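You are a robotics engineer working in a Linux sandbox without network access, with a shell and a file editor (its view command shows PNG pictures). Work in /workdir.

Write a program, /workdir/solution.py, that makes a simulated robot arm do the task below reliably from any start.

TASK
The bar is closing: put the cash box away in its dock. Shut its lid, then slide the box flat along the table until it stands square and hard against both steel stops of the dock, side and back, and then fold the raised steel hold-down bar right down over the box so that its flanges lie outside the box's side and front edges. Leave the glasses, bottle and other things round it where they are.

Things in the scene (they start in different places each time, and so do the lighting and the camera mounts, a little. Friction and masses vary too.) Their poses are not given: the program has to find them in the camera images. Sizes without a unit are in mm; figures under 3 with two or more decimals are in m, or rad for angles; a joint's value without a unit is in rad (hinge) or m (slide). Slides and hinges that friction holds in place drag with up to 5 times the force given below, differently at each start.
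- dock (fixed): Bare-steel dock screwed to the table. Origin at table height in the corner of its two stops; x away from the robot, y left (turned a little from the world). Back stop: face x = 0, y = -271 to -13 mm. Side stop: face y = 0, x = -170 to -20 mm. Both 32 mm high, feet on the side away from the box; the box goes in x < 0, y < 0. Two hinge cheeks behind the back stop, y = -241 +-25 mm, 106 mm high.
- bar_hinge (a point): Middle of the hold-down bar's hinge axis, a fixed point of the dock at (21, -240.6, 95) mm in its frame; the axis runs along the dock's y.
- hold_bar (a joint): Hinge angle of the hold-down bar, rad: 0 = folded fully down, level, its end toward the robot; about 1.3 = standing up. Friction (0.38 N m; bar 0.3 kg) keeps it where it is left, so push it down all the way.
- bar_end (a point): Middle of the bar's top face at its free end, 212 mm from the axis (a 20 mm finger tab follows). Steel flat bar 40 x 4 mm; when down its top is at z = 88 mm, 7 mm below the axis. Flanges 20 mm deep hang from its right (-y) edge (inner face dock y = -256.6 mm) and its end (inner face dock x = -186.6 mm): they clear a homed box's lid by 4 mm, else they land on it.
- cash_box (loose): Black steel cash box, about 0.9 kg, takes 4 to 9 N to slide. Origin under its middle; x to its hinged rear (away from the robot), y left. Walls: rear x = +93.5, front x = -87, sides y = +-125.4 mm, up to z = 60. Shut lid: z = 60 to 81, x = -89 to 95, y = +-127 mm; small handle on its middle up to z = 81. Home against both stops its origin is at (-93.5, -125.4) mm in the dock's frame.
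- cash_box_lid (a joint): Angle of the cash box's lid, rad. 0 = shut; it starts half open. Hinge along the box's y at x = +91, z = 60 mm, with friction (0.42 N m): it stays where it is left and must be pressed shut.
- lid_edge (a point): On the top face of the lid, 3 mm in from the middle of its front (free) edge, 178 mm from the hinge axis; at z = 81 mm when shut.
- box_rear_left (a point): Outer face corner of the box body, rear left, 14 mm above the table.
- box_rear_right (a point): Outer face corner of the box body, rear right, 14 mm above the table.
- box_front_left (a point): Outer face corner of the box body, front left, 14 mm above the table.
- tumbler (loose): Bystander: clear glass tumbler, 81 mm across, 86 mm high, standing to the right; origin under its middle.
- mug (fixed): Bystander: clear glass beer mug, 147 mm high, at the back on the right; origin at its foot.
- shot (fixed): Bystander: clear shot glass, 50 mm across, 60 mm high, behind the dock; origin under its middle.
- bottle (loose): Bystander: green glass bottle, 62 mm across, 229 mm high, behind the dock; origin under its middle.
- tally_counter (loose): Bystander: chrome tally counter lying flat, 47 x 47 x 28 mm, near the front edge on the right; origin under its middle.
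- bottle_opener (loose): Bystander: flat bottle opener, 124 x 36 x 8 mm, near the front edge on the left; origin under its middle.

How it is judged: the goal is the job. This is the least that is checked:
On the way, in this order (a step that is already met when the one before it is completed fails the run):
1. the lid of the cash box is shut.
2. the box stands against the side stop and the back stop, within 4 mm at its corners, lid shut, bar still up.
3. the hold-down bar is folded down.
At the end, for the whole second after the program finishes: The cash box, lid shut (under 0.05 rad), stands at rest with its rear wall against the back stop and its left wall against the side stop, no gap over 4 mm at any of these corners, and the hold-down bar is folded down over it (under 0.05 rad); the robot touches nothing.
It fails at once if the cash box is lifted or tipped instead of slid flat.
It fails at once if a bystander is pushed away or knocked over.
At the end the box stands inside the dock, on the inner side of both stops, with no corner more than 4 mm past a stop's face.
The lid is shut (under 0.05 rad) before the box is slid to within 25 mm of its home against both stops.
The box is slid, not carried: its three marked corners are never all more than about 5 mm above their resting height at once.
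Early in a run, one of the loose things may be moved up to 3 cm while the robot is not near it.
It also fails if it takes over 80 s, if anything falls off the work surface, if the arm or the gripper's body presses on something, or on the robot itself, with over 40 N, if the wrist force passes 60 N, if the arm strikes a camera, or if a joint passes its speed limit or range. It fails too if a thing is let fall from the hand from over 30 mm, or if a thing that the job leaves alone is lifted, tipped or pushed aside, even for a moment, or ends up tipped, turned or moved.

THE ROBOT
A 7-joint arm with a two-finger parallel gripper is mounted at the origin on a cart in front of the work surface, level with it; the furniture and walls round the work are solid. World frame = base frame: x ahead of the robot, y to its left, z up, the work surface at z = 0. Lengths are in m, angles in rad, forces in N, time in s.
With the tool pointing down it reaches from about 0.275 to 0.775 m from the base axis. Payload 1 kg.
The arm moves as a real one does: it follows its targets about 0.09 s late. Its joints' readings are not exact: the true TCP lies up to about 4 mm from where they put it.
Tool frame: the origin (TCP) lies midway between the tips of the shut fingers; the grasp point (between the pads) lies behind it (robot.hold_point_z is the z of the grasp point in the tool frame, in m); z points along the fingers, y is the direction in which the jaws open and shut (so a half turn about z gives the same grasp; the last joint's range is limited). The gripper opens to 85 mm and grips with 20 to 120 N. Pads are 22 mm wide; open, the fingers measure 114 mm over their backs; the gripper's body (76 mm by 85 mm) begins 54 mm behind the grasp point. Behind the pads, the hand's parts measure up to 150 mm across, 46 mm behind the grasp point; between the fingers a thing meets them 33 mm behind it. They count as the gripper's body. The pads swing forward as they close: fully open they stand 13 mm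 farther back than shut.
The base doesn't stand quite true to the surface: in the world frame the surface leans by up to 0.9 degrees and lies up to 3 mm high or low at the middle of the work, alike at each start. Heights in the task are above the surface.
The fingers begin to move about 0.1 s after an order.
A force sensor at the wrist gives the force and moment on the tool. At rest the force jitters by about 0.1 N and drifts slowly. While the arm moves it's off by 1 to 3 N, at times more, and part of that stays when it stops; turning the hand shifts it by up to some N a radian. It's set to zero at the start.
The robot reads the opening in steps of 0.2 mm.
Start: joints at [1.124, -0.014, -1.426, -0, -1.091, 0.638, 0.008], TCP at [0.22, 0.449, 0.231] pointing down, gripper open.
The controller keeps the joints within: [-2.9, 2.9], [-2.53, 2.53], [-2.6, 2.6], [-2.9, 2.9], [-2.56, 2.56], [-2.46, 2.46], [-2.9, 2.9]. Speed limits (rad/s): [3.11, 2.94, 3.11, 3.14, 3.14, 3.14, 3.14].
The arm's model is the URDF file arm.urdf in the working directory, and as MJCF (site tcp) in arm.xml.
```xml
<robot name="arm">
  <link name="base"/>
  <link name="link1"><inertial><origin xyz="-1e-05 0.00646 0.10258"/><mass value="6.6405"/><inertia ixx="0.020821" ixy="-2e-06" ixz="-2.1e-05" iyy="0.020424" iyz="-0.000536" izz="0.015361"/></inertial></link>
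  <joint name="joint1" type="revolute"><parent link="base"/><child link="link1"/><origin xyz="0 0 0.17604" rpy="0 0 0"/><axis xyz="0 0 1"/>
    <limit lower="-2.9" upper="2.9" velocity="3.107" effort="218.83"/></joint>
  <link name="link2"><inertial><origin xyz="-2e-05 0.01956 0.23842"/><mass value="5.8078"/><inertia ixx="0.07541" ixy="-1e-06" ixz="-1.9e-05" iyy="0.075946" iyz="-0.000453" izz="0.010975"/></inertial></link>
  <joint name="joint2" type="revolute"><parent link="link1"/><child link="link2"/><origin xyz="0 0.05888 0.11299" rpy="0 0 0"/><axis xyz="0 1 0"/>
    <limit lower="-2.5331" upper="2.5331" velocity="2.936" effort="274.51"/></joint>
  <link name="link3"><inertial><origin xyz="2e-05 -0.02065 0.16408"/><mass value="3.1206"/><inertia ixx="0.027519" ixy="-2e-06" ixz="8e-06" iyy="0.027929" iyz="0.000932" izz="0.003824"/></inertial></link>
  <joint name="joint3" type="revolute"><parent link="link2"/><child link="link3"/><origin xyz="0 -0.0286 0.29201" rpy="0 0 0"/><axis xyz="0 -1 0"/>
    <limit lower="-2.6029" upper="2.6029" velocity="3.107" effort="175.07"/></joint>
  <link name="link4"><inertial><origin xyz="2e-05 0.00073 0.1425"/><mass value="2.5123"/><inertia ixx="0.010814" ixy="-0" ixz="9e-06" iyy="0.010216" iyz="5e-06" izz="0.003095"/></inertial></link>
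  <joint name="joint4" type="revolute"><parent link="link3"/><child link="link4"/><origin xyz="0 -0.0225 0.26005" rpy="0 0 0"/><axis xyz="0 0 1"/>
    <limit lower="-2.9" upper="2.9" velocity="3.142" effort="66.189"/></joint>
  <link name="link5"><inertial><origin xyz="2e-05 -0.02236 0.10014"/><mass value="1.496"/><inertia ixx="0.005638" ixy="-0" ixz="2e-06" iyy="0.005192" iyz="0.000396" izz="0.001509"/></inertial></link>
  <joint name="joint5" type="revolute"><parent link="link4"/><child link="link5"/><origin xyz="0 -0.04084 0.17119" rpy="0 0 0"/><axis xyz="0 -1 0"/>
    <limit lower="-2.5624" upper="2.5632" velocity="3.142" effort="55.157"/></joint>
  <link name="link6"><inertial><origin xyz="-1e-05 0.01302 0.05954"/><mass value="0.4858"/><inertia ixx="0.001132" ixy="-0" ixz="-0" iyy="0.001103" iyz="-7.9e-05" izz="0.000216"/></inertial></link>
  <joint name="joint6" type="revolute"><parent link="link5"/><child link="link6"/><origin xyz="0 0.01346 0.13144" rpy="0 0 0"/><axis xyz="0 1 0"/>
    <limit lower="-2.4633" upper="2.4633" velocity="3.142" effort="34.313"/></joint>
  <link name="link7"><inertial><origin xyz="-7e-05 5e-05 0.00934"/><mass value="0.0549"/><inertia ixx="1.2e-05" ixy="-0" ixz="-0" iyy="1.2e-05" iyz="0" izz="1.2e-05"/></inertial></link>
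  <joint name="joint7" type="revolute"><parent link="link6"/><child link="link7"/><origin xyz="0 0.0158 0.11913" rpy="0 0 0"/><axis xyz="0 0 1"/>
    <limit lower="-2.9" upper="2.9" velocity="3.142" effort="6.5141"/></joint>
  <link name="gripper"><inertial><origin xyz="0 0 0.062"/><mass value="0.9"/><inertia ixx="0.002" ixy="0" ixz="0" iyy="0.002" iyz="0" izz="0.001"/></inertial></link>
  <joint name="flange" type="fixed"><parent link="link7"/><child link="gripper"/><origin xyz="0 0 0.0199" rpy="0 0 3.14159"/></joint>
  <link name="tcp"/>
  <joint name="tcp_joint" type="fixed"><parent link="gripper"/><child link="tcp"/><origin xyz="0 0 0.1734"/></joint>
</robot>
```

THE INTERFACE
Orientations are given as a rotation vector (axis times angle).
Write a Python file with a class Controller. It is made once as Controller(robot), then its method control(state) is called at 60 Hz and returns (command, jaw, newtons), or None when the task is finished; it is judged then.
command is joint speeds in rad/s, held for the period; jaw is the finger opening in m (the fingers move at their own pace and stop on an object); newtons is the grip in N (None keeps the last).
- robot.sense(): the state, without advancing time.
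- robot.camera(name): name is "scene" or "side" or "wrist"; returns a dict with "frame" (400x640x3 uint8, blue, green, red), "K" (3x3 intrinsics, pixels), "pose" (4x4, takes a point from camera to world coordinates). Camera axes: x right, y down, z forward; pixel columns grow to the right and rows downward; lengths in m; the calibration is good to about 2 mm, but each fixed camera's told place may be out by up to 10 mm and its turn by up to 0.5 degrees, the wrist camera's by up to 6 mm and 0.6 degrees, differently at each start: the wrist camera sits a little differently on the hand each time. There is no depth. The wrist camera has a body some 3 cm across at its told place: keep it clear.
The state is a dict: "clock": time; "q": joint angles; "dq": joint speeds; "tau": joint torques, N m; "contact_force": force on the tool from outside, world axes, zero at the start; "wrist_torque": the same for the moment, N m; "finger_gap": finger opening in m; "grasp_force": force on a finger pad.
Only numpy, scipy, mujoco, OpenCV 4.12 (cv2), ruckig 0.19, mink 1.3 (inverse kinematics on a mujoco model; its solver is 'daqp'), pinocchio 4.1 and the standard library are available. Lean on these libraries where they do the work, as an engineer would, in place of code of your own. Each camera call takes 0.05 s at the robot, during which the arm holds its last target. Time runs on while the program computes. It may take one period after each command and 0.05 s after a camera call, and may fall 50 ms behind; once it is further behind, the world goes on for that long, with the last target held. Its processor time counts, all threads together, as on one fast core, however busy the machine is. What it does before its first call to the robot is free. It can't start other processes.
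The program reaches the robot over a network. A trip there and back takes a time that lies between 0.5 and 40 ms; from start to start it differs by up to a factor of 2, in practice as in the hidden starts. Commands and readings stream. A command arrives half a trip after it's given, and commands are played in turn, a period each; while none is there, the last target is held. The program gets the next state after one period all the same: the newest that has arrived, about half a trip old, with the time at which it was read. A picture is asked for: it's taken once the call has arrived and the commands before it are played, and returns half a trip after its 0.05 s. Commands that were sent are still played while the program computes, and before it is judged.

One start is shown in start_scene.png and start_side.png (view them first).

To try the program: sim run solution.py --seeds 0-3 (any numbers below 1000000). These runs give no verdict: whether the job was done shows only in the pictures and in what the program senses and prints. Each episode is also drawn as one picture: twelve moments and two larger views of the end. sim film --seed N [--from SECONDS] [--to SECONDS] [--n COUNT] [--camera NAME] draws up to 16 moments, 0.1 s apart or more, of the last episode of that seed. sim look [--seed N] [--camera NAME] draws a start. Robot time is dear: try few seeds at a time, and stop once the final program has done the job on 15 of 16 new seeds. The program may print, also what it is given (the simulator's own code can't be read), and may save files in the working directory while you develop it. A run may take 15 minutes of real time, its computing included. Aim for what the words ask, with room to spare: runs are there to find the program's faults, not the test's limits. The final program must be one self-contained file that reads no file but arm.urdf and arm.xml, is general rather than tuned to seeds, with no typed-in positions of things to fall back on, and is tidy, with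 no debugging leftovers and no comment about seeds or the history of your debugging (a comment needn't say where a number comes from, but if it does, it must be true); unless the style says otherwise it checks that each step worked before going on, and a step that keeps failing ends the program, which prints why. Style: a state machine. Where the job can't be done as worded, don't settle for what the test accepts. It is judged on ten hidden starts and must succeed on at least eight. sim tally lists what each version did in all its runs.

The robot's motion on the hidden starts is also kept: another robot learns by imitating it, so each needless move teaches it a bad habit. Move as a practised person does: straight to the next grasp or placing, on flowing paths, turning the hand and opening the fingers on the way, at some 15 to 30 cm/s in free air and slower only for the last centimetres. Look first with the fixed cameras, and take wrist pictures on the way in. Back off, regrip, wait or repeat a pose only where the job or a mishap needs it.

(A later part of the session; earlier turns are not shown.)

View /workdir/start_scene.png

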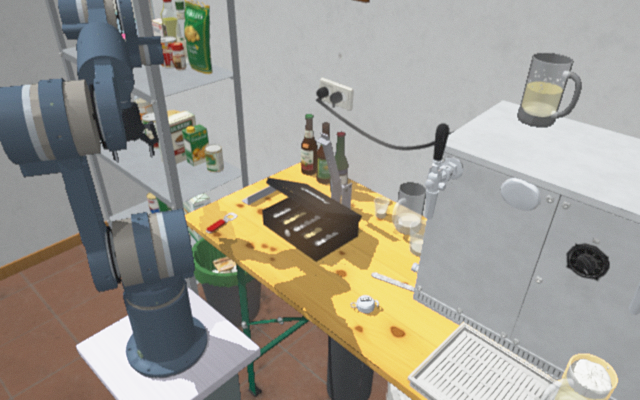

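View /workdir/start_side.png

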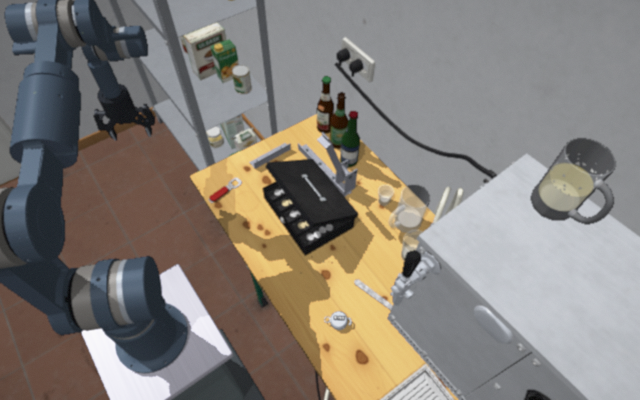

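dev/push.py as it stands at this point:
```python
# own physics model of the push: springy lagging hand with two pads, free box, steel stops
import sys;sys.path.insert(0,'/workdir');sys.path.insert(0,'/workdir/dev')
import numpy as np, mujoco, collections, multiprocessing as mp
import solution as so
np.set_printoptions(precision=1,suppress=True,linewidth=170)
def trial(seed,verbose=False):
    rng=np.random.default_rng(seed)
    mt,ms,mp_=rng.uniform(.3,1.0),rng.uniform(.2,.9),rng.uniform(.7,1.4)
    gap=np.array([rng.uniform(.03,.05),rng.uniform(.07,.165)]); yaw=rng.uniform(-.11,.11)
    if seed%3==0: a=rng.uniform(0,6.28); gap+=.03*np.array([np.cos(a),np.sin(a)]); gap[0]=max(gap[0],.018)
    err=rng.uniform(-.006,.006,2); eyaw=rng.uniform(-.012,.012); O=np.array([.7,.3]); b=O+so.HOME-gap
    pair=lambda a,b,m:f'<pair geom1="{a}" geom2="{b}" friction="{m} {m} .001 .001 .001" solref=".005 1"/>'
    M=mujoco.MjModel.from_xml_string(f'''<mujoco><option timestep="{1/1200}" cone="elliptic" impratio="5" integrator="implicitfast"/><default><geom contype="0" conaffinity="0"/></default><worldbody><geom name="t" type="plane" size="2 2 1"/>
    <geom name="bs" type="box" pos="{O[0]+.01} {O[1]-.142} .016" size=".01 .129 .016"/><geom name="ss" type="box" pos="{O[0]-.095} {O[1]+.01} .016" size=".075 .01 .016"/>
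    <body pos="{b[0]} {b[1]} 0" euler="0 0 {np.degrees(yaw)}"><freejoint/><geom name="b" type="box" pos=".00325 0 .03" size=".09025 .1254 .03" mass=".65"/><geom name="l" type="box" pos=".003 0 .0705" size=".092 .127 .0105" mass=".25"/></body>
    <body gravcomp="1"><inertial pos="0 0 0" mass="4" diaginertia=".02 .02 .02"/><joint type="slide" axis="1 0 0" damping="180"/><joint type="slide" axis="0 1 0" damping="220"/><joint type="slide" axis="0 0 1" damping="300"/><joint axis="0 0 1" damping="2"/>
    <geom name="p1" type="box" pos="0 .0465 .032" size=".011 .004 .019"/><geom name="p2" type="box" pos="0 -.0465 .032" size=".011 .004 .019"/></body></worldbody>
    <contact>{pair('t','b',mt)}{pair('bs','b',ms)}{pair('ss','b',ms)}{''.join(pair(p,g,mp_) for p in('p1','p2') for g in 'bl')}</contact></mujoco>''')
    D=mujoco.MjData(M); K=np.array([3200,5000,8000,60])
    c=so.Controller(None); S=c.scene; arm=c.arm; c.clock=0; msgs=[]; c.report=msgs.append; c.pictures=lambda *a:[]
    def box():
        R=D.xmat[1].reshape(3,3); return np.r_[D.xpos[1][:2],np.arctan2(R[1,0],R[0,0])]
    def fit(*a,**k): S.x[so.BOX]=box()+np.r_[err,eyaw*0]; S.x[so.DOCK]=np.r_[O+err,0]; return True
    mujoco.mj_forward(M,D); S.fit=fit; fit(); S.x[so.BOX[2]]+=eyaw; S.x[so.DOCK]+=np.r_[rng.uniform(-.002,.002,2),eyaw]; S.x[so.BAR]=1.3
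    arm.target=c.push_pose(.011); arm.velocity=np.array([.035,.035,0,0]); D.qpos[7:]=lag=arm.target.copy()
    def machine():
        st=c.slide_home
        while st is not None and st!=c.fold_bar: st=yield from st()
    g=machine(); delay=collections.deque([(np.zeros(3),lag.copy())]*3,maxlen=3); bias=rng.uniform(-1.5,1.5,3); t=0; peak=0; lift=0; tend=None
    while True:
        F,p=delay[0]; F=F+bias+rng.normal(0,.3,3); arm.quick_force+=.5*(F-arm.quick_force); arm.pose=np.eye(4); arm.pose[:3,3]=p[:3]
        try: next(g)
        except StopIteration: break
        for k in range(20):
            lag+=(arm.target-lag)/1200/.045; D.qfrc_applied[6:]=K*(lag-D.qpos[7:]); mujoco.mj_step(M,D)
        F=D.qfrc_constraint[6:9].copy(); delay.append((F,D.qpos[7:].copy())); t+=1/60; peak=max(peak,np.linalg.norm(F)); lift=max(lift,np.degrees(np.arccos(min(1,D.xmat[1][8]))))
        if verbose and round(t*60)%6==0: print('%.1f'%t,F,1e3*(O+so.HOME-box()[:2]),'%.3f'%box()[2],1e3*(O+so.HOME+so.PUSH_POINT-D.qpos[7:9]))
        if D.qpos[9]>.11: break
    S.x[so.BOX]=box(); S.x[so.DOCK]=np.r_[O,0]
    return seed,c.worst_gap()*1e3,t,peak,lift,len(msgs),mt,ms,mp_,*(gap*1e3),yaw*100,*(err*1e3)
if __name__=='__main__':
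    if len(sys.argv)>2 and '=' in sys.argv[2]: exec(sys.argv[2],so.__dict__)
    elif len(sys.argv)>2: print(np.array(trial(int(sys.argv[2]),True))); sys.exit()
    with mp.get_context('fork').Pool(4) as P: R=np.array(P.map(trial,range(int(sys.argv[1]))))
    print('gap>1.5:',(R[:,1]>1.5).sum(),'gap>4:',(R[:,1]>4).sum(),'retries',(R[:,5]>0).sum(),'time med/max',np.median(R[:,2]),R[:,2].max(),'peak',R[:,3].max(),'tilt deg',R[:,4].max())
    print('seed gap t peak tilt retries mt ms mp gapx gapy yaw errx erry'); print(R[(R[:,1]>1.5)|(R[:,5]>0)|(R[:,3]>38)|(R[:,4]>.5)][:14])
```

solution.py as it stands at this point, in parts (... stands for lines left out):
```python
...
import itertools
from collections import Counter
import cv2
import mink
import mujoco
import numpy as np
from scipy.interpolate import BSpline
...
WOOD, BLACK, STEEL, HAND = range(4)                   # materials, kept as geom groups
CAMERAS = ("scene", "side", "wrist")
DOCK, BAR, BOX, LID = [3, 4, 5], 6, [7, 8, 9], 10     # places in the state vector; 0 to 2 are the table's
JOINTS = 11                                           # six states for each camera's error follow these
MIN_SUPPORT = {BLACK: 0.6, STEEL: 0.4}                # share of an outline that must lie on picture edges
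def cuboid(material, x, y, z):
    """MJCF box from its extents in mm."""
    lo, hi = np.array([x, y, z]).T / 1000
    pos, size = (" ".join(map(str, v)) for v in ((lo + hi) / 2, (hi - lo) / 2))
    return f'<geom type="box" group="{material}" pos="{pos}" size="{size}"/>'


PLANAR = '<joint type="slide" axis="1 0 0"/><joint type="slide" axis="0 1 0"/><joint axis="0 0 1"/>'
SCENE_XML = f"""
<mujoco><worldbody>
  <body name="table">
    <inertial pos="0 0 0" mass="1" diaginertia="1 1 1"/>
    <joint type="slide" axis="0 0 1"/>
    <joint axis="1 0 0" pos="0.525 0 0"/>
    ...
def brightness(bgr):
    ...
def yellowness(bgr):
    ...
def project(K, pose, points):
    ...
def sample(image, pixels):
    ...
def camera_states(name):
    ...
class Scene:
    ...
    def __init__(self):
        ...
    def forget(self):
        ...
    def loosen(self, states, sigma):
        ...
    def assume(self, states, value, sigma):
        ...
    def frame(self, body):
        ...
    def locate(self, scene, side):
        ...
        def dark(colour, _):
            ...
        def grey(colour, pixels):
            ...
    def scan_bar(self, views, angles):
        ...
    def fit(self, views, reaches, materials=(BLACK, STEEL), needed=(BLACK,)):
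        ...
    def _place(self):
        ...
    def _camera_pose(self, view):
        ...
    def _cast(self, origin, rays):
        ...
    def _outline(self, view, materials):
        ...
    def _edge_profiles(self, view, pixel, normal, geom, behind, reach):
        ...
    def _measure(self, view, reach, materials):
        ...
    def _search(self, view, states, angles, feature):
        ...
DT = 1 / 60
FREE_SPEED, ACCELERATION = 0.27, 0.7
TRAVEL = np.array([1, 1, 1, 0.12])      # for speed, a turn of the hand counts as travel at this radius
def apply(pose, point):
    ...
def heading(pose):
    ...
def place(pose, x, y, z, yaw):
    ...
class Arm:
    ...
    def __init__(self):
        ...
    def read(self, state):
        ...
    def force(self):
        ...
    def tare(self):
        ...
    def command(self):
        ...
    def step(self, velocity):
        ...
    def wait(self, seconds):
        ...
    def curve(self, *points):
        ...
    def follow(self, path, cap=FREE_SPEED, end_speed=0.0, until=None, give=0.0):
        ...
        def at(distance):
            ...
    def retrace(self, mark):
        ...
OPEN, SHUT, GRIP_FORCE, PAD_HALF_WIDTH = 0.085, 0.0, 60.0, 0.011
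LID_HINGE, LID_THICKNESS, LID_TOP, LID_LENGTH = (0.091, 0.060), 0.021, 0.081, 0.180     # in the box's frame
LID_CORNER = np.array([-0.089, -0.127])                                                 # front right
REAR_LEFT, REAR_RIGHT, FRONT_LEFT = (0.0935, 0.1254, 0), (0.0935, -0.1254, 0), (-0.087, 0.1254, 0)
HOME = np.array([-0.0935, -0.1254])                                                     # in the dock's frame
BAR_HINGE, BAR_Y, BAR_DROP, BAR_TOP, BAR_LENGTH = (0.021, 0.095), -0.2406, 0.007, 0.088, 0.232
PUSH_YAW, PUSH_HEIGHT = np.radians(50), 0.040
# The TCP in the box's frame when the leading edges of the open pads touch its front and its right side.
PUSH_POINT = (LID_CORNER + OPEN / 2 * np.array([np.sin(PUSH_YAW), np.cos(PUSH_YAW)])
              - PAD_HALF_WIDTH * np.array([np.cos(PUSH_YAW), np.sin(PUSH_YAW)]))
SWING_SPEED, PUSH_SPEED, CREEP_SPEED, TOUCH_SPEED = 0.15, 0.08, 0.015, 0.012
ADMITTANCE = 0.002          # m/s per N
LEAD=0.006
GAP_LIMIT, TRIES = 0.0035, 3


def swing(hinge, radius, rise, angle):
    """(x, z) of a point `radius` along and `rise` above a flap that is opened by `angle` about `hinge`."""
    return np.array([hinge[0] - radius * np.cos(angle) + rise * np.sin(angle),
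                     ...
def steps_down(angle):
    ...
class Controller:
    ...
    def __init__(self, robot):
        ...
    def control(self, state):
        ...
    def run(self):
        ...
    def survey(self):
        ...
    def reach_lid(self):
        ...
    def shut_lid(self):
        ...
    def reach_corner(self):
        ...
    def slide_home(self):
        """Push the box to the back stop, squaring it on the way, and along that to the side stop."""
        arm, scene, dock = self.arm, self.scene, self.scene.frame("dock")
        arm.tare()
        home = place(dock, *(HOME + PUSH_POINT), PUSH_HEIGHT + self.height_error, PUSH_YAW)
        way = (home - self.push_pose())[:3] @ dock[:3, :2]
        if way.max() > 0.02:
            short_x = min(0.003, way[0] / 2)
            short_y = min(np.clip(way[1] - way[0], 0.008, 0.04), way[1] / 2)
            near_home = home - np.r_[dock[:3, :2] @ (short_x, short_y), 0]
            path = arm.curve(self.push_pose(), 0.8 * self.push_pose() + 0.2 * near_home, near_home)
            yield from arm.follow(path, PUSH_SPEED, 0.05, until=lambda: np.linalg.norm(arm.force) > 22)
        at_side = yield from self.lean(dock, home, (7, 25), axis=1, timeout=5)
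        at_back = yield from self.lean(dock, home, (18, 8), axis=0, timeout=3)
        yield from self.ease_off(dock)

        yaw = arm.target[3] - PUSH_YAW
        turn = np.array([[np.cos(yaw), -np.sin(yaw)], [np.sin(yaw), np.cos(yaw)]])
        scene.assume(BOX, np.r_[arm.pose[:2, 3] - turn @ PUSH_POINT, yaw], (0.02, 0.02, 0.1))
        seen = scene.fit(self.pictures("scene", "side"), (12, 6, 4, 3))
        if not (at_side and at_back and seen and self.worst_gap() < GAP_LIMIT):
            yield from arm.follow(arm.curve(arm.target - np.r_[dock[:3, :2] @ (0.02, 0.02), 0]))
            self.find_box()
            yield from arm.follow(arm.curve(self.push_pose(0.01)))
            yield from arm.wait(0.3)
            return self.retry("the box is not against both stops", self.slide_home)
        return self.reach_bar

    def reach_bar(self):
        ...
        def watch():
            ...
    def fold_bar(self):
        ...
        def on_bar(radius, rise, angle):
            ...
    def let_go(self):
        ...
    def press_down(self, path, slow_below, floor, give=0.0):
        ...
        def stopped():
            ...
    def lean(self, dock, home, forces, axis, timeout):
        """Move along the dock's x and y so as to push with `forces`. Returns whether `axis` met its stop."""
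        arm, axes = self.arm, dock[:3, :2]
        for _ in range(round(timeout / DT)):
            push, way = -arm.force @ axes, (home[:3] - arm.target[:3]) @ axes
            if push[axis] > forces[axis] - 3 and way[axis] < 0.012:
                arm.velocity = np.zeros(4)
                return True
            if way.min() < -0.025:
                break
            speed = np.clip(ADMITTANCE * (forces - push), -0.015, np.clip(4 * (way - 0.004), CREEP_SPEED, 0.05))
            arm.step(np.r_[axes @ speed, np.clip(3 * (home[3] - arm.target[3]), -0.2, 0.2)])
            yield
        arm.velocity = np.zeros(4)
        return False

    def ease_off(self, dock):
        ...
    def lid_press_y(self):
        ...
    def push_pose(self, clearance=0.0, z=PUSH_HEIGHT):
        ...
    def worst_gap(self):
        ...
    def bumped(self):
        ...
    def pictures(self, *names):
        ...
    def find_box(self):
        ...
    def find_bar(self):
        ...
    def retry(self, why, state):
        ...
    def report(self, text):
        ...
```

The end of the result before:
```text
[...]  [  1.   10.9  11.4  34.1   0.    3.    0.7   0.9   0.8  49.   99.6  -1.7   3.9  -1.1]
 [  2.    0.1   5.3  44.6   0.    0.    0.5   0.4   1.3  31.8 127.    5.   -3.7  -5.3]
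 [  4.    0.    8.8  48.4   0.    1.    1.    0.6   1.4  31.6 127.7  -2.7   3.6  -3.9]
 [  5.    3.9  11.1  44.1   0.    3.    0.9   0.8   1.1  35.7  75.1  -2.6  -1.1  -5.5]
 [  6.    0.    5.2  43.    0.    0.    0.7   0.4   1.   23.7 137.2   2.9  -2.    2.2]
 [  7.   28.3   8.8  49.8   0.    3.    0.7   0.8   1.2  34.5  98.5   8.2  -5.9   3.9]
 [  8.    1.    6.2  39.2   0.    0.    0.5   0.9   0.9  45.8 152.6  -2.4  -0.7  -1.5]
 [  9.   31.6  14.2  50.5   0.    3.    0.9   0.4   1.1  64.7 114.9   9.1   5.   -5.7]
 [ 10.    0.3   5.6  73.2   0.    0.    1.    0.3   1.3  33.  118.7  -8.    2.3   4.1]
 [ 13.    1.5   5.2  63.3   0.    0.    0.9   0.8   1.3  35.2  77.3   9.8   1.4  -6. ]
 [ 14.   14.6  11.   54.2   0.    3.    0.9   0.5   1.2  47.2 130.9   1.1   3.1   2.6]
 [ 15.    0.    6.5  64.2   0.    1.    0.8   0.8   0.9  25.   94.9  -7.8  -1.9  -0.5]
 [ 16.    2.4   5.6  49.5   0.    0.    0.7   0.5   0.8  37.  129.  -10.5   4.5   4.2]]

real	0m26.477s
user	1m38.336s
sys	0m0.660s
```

```bash
cd /workdir; export OMP_NUM_THREADS=1 OPENBLAS_NUM_THREADS=1; python dev/push.py 1 2 | head -60;  python dev/push.py 1 7 | head -50
```

```text
0.1 [0. 0. 0.] [ 31.8 127. ] 0.050 [ 33.9 144.7]
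0.2 [0. 0. 0.] [ 31.8 127. ] 0.050 [ 29.9 139.1]
0.3 [0. 0. 0.] [ 31.5 126.6] 0.050 [ 26.2 132.2]
0.4 [ -8.6 -25.9  38.2] [ 29.1 123. ] 0.043 [ 24.5 125.4]
0.5 [-7.4 -4.8  9.1] [ 26.4 116.3] 0.038 [ 22.5 118.3]
0.6 [-1.1 -0.5 -1.3] [ 24.8 112.3] 0.033 [ 21.5 113.9]
0.7 [0. 0. 0.] [ 23.5 108.7] 0.028 [ 20.9 109.9]
0.8 [-2.  -4.4 -4.2] [ 22.1 104.8] 0.022 [ 20.2 105.6]
0.9 [-1.9 -3.7 -4.4] [ 20.9 101.3] 0.019 [ 19.3 101.9]
1.0 [-2.6 -4.8 -5.1] [19.7 97.7] 0.017 [18.4 98.1]
1.1 [-1.4 -8.3 -1.3] [18.7 94.1] 0.015 [17.7 94.3]
1.2 [-0.9 -8.5 10.7] [17.8 90.2] 0.014 [16.9 90.4]
1.3 [-9.5 -6.6 10.3] [16.6 86. ] 0.012 [15.9 86.1]
1.4 [ -1.2 -10.2  12.8] [15.5 82. ] 0.012 [14.8 82. ]
1.5 [  0.2 -13.8  16. ] [14.6 78.1] 0.012 [13.9 78.1]
1.6 [ 1.1 -4.7 -1.7] [13.4 74.3] 0.011 [12.9 74.2]
1.7 [-0.1 -1.3 -1.6] [12.3 70.5] 0.011 [11.8 70.5]
1.8 [  0.5 -12.4  16.8] [11.3 66.4] 0.011 [10.8 66.3]
1.9 [-3.7 -4.1 -2. ] [10.2 62.2] 0.011 [ 9.7 62.1]
2.0 [-0.7 -5.  -3.9] [ 9.3 58.3] 0.011 [ 8.8 58.2]
2.1 [ 1.3 -3.2 -2.1] [ 8.4 54.4] 0.010 [ 7.9 54.3]
2.2 [ -3.8 -15.2  18.4] [ 7.4 50.4] 0.010 [ 7.  50.3]
2.3 [-0.2 -1.3 -1.6] [ 6.4 46.2] 0.010 [ 6.  46.1]
2.4 [ 0.1 -0.7 -2. ] [ 5.6 42.4] 0.010 [ 5.1 42.3]
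2.5 [ -4.5 -11.6  11. ] [ 4.5 38.4] 0.010 [ 4.1 38.3]
2.6 [ 3.1 -6.3  4.8] [ 3.4 34.2] 0.009 [ 3.  34.1]
2.7 [-0.2 -1.3 -1.7] [ 2.5 30.5] 0.009 [ 2.1 30.4]
2.8 [-0.2 -7.2  0.5] [ 1.5 26.4] 0.009 [ 1.2 26.3]
2.9 [ -2.6 -16.3  20.5] [ 0.6 22.3] 0.004 [ 0.6 21.9]
3.0 [-9.1 -4.  10.8] [ 0.  18.6] 0.000 [ 0.3 18.2]
3.1 [-14.6  -8.3   2.3] [ 0.  15.8] 0.000 [ 0.3 15.4]
3.2 [-11.8  -6.8   0.5] [ 0.  13.7] 0.000 [ 0.3 13.4]
3.3 [-2.3 -8.4  6.3] [ 0.  12.2] 0.000 [ 0.3 11.8]
3.4 [ -9.2 -10.3   7.3] [ 0.  10.7] 0.000 [ 0.3 10.3]
3.5 [-2.7 -8.4  6.3] [0.  9.3] 0.000 [0.3 8.9]
3.6 [ -3.  -11.    6.9] [-0.   7.7] -0.000 [0.3 7.4]
3.7 [-1.2 -5.  -1.7] [0.  6.2] 0.000 [0.3 5.8]
3.8 [-12.3  -7.2   0.6] [0.  4.7] 0.000 [0.3 4.3]
3.9 [-10.8  -5.   -0.6] [-0.   3.2] -0.000 [0.3 2.9]
4.0 [-2.3 -7.6  6. ] [0.  1.6] 0.000 [0.3 1.3]
4.1 [-5.6 -9.7  7.9] [0. 0.] 0.000 [ 0.3 -0.3]
4.2 [ -5.  -16.9   2. ] [-0. -0.] -0.000 [ 0.3 -0.4]
4.3 [ -6.  -24.1   2. ] [-0. -0.] -0.000 [ 0.3 -0.4]
4.4 [ -8.8 -22.9   2. ] [-0. -0.] -0.000 [ 0.3 -0.4]
4.5 [-13.3 -16.1   1.9] [-0. -0.] 0.000 [ 0.3 -0.4]
4.6 [-16.2  -8.5   1.9] [-0. -0.] 0.000 [ 0.3 -0.4]
4.7 [-8.8  1.1  1.8] [-0. -0.] 0.000 [ 0.3 -0.4]
4.8 [0. 0. 0.] [0. 0.] 0.000 [ 0.2 -0.1]
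4.9 [0. 0. 0.] [0. 0.] 0.000 [0.7 0.5]
5.0 [0. 0. 0.] [0. 0.] 0.000 [3.3 3. ]
5.1 [0. 0. 0.] [0. 0.] 0.000 [9.1 9.1]
5.2 [0. 0. 0.] [0. 0.] 0.000 [14.8 13.9]
5.3 [0. 0. 0.] [0. 0.] 0.000 [18.7 15.5]
5.4 [0. 0. 0.] [0. 0.] 0.000 [23.2 15. ]
[  2.    0.    5.5  51.3   0.    0.    0.5   0.4   1.3  31.8 127.    5.   -3.7  -5.3]
0.1 [0. 0. 0.] [34.5 98.5] 0.082 [ 33.3 109.6]
0.2 [0. 0. 0.] [34.5 98.5] 0.082 [ 29.3 104.1]
0.3 [-0.3 -1.4 -1.6] [32.8 93.6] 0.090 [25.9 98.6]
0.4 [0. 0. 0.] [31.  86.6] 0.097 [23.  91.4]
0.5 [-0.3 -1.6 -1.5] [29.5 79.6] 0.102 [20.6 84. ]
0.6 [-12.5 -31.8  27.1] [28.  72.4] 0.105 [18.5 76.4]
0.7 [-0.8 -2.1 -1.5] [25.7 65.7] 0.102 [16.8 69.4]
0.8 [-3.6 -6.5 -4.2] [24.3 62.1] 0.095 [16.1 65.4]
0.9 [-0.7 -1.  -2.1] [23.  58.7] 0.089 [15.6 61.7]
1.0 [-0.5 -1.2 -1.8] [21.8 55.1] 0.086 [14.8 57.8]
1.1 [ -7.7 -20.6  16.2] [20.7 51.7] 0.082 [14.2 54.1]
1.2 [  6.7 -10.1   7.8] [19.6 48.2] 0.079 [13.5 50.5]
1.3 [ 0.2 -0.9 -2.1] [18.8 45.5] 0.078 [12.8 47.7]
1.4 [-0.7 -1.7 -1.9] [17.7 42.5] 0.076 [11.9 44.6]
1.5 [-0.2 -1.4 -1.6] [16.8 39.3] 0.076 [11.1 41.3]
1.6 [-3.2 -7.4 -2.4] [16.  36.4] 0.073 [10.6 38.3]
1.7 [-5.  -8.8 -0.1] [15.2 33.1] 0.073 [ 9.8 35. ]
1.8 [  2.5 -19.5  21.2] [14.3 29.5] 0.072 [ 8.9 31.3]
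1.9 [ 0.4 -1.  -2.1] [13.4 26.1] 0.072 [ 8.  27.9]
2.0 [-3.1 -8.3 -4.1] [12.6 23.1] 0.071 [ 7.4 24.8]
2.1 [-0.3 -1.5 -1.7] [11.9 20. ] 0.071 [ 6.7 21.7]
2.2 [-0.1 -2.2 -1.2] [11.1 16.5] 0.070 [ 6.1 18.2]
2.3 [-7.1 -6.8  1.3] [10.3 12.9] 0.071 [ 5.1 14.6]
2.4 [ -1.4 -12.3   0.7] [9.6 9.8] 0.070 [ 4.4 11.6]
2.5 [-1.  -9.9  0.9] [8.9 7.2] 0.070 [3.8 8.9]
2.6 [ -3.4 -14.8   2.6] [8.7 6.1] 0.070 [3.5 7.8]
2.7 [ -4.4 -21.8   5.1] [8.8 6. ] 0.069 [3.7 7.7]
2.8 [ -9.3 -22.8   2.3] [9.  5.8] 0.067 [4.2 7.3]
2.9 [-14.  -16.1   4.7] [9.  5.8] 0.067 [4.2 7.4]
3.0 [-14.5 -11.7   2.5] [8.6 6.1] 0.070 [3.4 7.8]
3.1 [-8.  -1.6  2.3] [8.6 6.1] 0.070 [3.4 7.8]
3.2 [0. 0. 0.] [8.6 6.1] 0.070 [3.3 8.1]
3.3 [0. 0. 0.] [8.6 6.1] 0.070 [3.9 9.5]
3.4 [0. 0. 0.] [8.6 6.1] 0.070 [ 7.7 13.7]
3.5 [0. 0. 0.] [8.6 6.1] 0.070 [15.  21.5]
3.6 [0. 0. 0.] [8.6 6.1] 0.070 [21.1 27.2]
3.7 [0. 0. 0.] [8.6 6.1] 0.070 [23.1 28.7]
3.8 [0. 0. 0.] [8.6 6.1] 0.070 [20.6 25.9]
3.9 [0. 0. 0.] [8.6 6.1] 0.070 [14.9 20.4]
4.0 [0. 0. 0.] [8.6 6.1] 0.070 [11.  17.3]
4.1 [0. 0. 0.] [8.6 6.1] 0.070 [10.1 16.7]
4.2 [0. 0. 0.] [8.6 6.1] 0.070 [10.1 16.7]
4.3 [0. 0. 0.] [8.6 6.1] 0.070 [10.1 16.7]
4.4 [0. 0. 0.] [8.6 6.1] 0.070 [ 9.6 14.5]
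4.5 [0. 0. 0.] [8.6 6.1] 0.070 [ 8.5 10.3]
4.6 [ -3.7 -14.3   0.1] [8.6 6.1] 0.070 [8.  8.9]
4.7 [ -7.5 -19.7   0.4] [8.7 6. ] 0.069 [8.  8.2]
4.8 [ -9.3 -22.9   0.2] [9.  5.7] 0.066 [8.4 7.5]
4.9 [ -8.4 -20.1  -0.2] [8.9 5.8] 0.067 [8.1 7.4]
5.0 [-13.1 -13.2   0.2] [8.5 6. ] 0.070 [7.2 7.7]
```

```bash
cd /workdir; export OMP_NUM_THREADS=1 OPENBLAS_NUM_THREADS=1
python - <<'E'
s=open('dev/push.py').read()
# planar box with regularised Coulomb friction at its four feet
s=s.replace('<freejoint/>','<joint type="slide" axis="1 0 0"/><joint type="slide" axis="0 1 0"/><joint axis="0 0 1"/>').replace("{pair('t','b',mt)}","")
s=s.replace('solref=".005 1"','solref=".008 1"').replace('impratio="5"','impratio="10"')
s=s.replace("D.qpos[7:9]","D.qpos[3:5]").replace("D.qpos[7:]","D.qpos[3:]").replace("qfrc_applied[6:]","qfrc_applied[3:]").replace("qfrc_constraint[6:9]","qfrc_constraint[3:6]").replace("D.qpos[9]","D.qpos[5]")
s=s.replace('<body pos="{b[0]} {b[1]} 0" euler="0 0 {np.degrees(yaw)}">','<body>').replace("D=mujoco.MjData(M);","D=mujoco.MjData(M); D.qpos[:3]=*b,yaw;")
s=s.replace("lag+=(arm","""u=D.qvel[:3]*(1,1,.13); D.qfrc_applied[:3]=-mt*(8.8+.5*np.hypot(*F[:2])*(rng_fz))*u/np.sqrt(u@u+.006**2)*(1,1,.13)
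            lag+=(arm""").replace("t=0; peak","t=0; rng_fz=rng.uniform(0,.8); peak")
open('dev/push.py','w').write(s)
s=open('solution.py').read()
s=s.replace("short_y = min(np.clip(way[1] - way[0], 0.008, 0.04), way[1] / 2)","short_y = np.clip(way[1] - SLOPE*way[0], 0.008, SHORT)")
s=s.replace("near_home = home - np.r_[dock[:3, :2] @ (short_x, short_y), 0]","near_home = home - np.r_[dock[:3, :2] @ (short_x, short_y), BIAS]")
s=s.replace("LEAD=0.006","""LEAD=0.006
SLOPE,SHORT,BIAS=1,0.04,0
def yawset(d):
    global PUSH_YAW,PUSH_POINT
    PUSH_YAW=np.radians(d); PUSH_POINT = (LID_CORNER + OPEN / 2 * np.array([np.sin(PUSH_YAW), np.cos(PUSH_YAW)])- PAD_HALF_WIDTH * np.array([np.cos(PUSH_YAW), np.sin(PUSH_YAW)]))""")
s=s.replace("0.05)))\n            arm.step","0.07)))\n            arm.step").replace("CREEP_SPEED, 0.05))","CREEP_SPEED, 0.07))")
open('solution.py','w').write(s)
E
for o in "LEAD=0" "LEAD=0.006" "SHORT=.2" "a=yawset(40)" "a=yawset(40);SHORT=.2" "a=yawset(35);SHORT=.07;BIAS=.03"; do echo "$o"; python dev/push.py 160 "$o" | head -1; done; python dev/push.py 160
```

```text
LEAD=0
gap>1.5: 32 gap>4: 26 retries 30 time med/max 4.791666666666655 14.733333333333645 peak 49.0715094344981 tilt deg 8.537736462515939e-07
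LEAD=0.006
gap>1.5: 14 gap>4: 7 retries 18 time med/max 4.616666666666656 11.566666666666821 peak 54.52262357513375 tilt deg 8.537736462515939e-07
SHORT=.2
gap>1.5: 8 gap>4: 3 retries 35 time med/max 5.783333333333318 17.150000000000308 peak 51.9468151582499 tilt deg 8.537736462515939e-07
a=yawset(40)
gap>1.5: 18 gap>4: 4 retries 13 time med/max 4.599999999999989 13.76666666666693 peak 54.149606581652776 tilt deg 8.537736462515939e-07
a=yawset(40);SHORT=.2
gap>1.5: 16 gap>4: 3 retries 37 time med/max 5.883333333333318 19.533333333333506 peak 59.47202388815091 tilt deg 8.537736462515939e-07
a=yawset(35);SHORT=.07;BIAS=.03
gap>1.5: 10 gap>4: 3 retries 19 time med/max 5.33333333333332 15.283333333333672 peak 60.042096108047154 tilt deg 8.537736462515939e-07
gap>1.5: 14 gap>4: 7 retries 18 time med/max 4.616666666666656 11.566666666666821 peak 54.52262357513375 tilt deg 8.537736462515939e-07
seed gap t peak tilt retries mt ms mp gapx gapy yaw errx erry
[[  4.    1.4  10.7  32.3   0.    1.    1.    0.6   1.4  31.6 127.7  -2.7   3.6  -3.9]
 [  5.    1.1  11.6  31.2   0.    2.    0.9   0.8   1.1  35.7  75.1  -2.6  -1.1  -5.5]
 [  6.    2.3   4.2  27.4   0.    0.    0.7   0.4   1.   23.7 137.2   2.9  -2.    2.2]
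 [  7.    7.2   8.5  26.9   0.    3.    0.7   0.8   1.2  34.5  98.5   8.2  -5.9   3.9]
 [ 13.   13.7   8.7  32.3   0.    3.    0.9   0.8   1.3  35.2  77.3   9.8   1.4  -6. ]
 [ 15.    0.3   4.8  41.4   0.    0.    0.8   0.8   0.9  25.   94.9  -7.8  -1.9  -0.5]
 [ 21.    2.2   4.7  29.1   0.    0.    0.8   0.6   1.2  18.  143.8  10.6  -4.7   5.5]
 [ 28.    0.8   8.1  54.5   0.    1.    0.9   0.8   1.2  30.6  74.8  -3.8   4.5   5.4]
 [ 32.    0.2   4.6  39.    0.    0.    0.4   0.6   1.   36.5 135.2  10.4   5.6   2.1]
 [ 34.    0.1   4.1  49.3   0.    0.    0.3   0.8   0.9  43.  116.    6.3   4.6   4.8]
 [ 42.    0.1   6.6  29.    0.    1.    0.8   0.5   1.3  46.   49.   10.5   3.4  -4.5]
 [ 50.    4.    9.3  27.3   0.    3.    0.9   0.8   1.1  49.5  92.5   3.2  -5.2   0.7]
 [ 54.   10.7   8.1  25.9   0.    3.    0.5   0.6   0.8  26.7  52.1  -1.   -4.5   5.1]
 [ 61.    0.3   4.   42.4   0.    0.    0.6   0.7   1.2  44.2 111.2  10.9   6.    5.4]]
```

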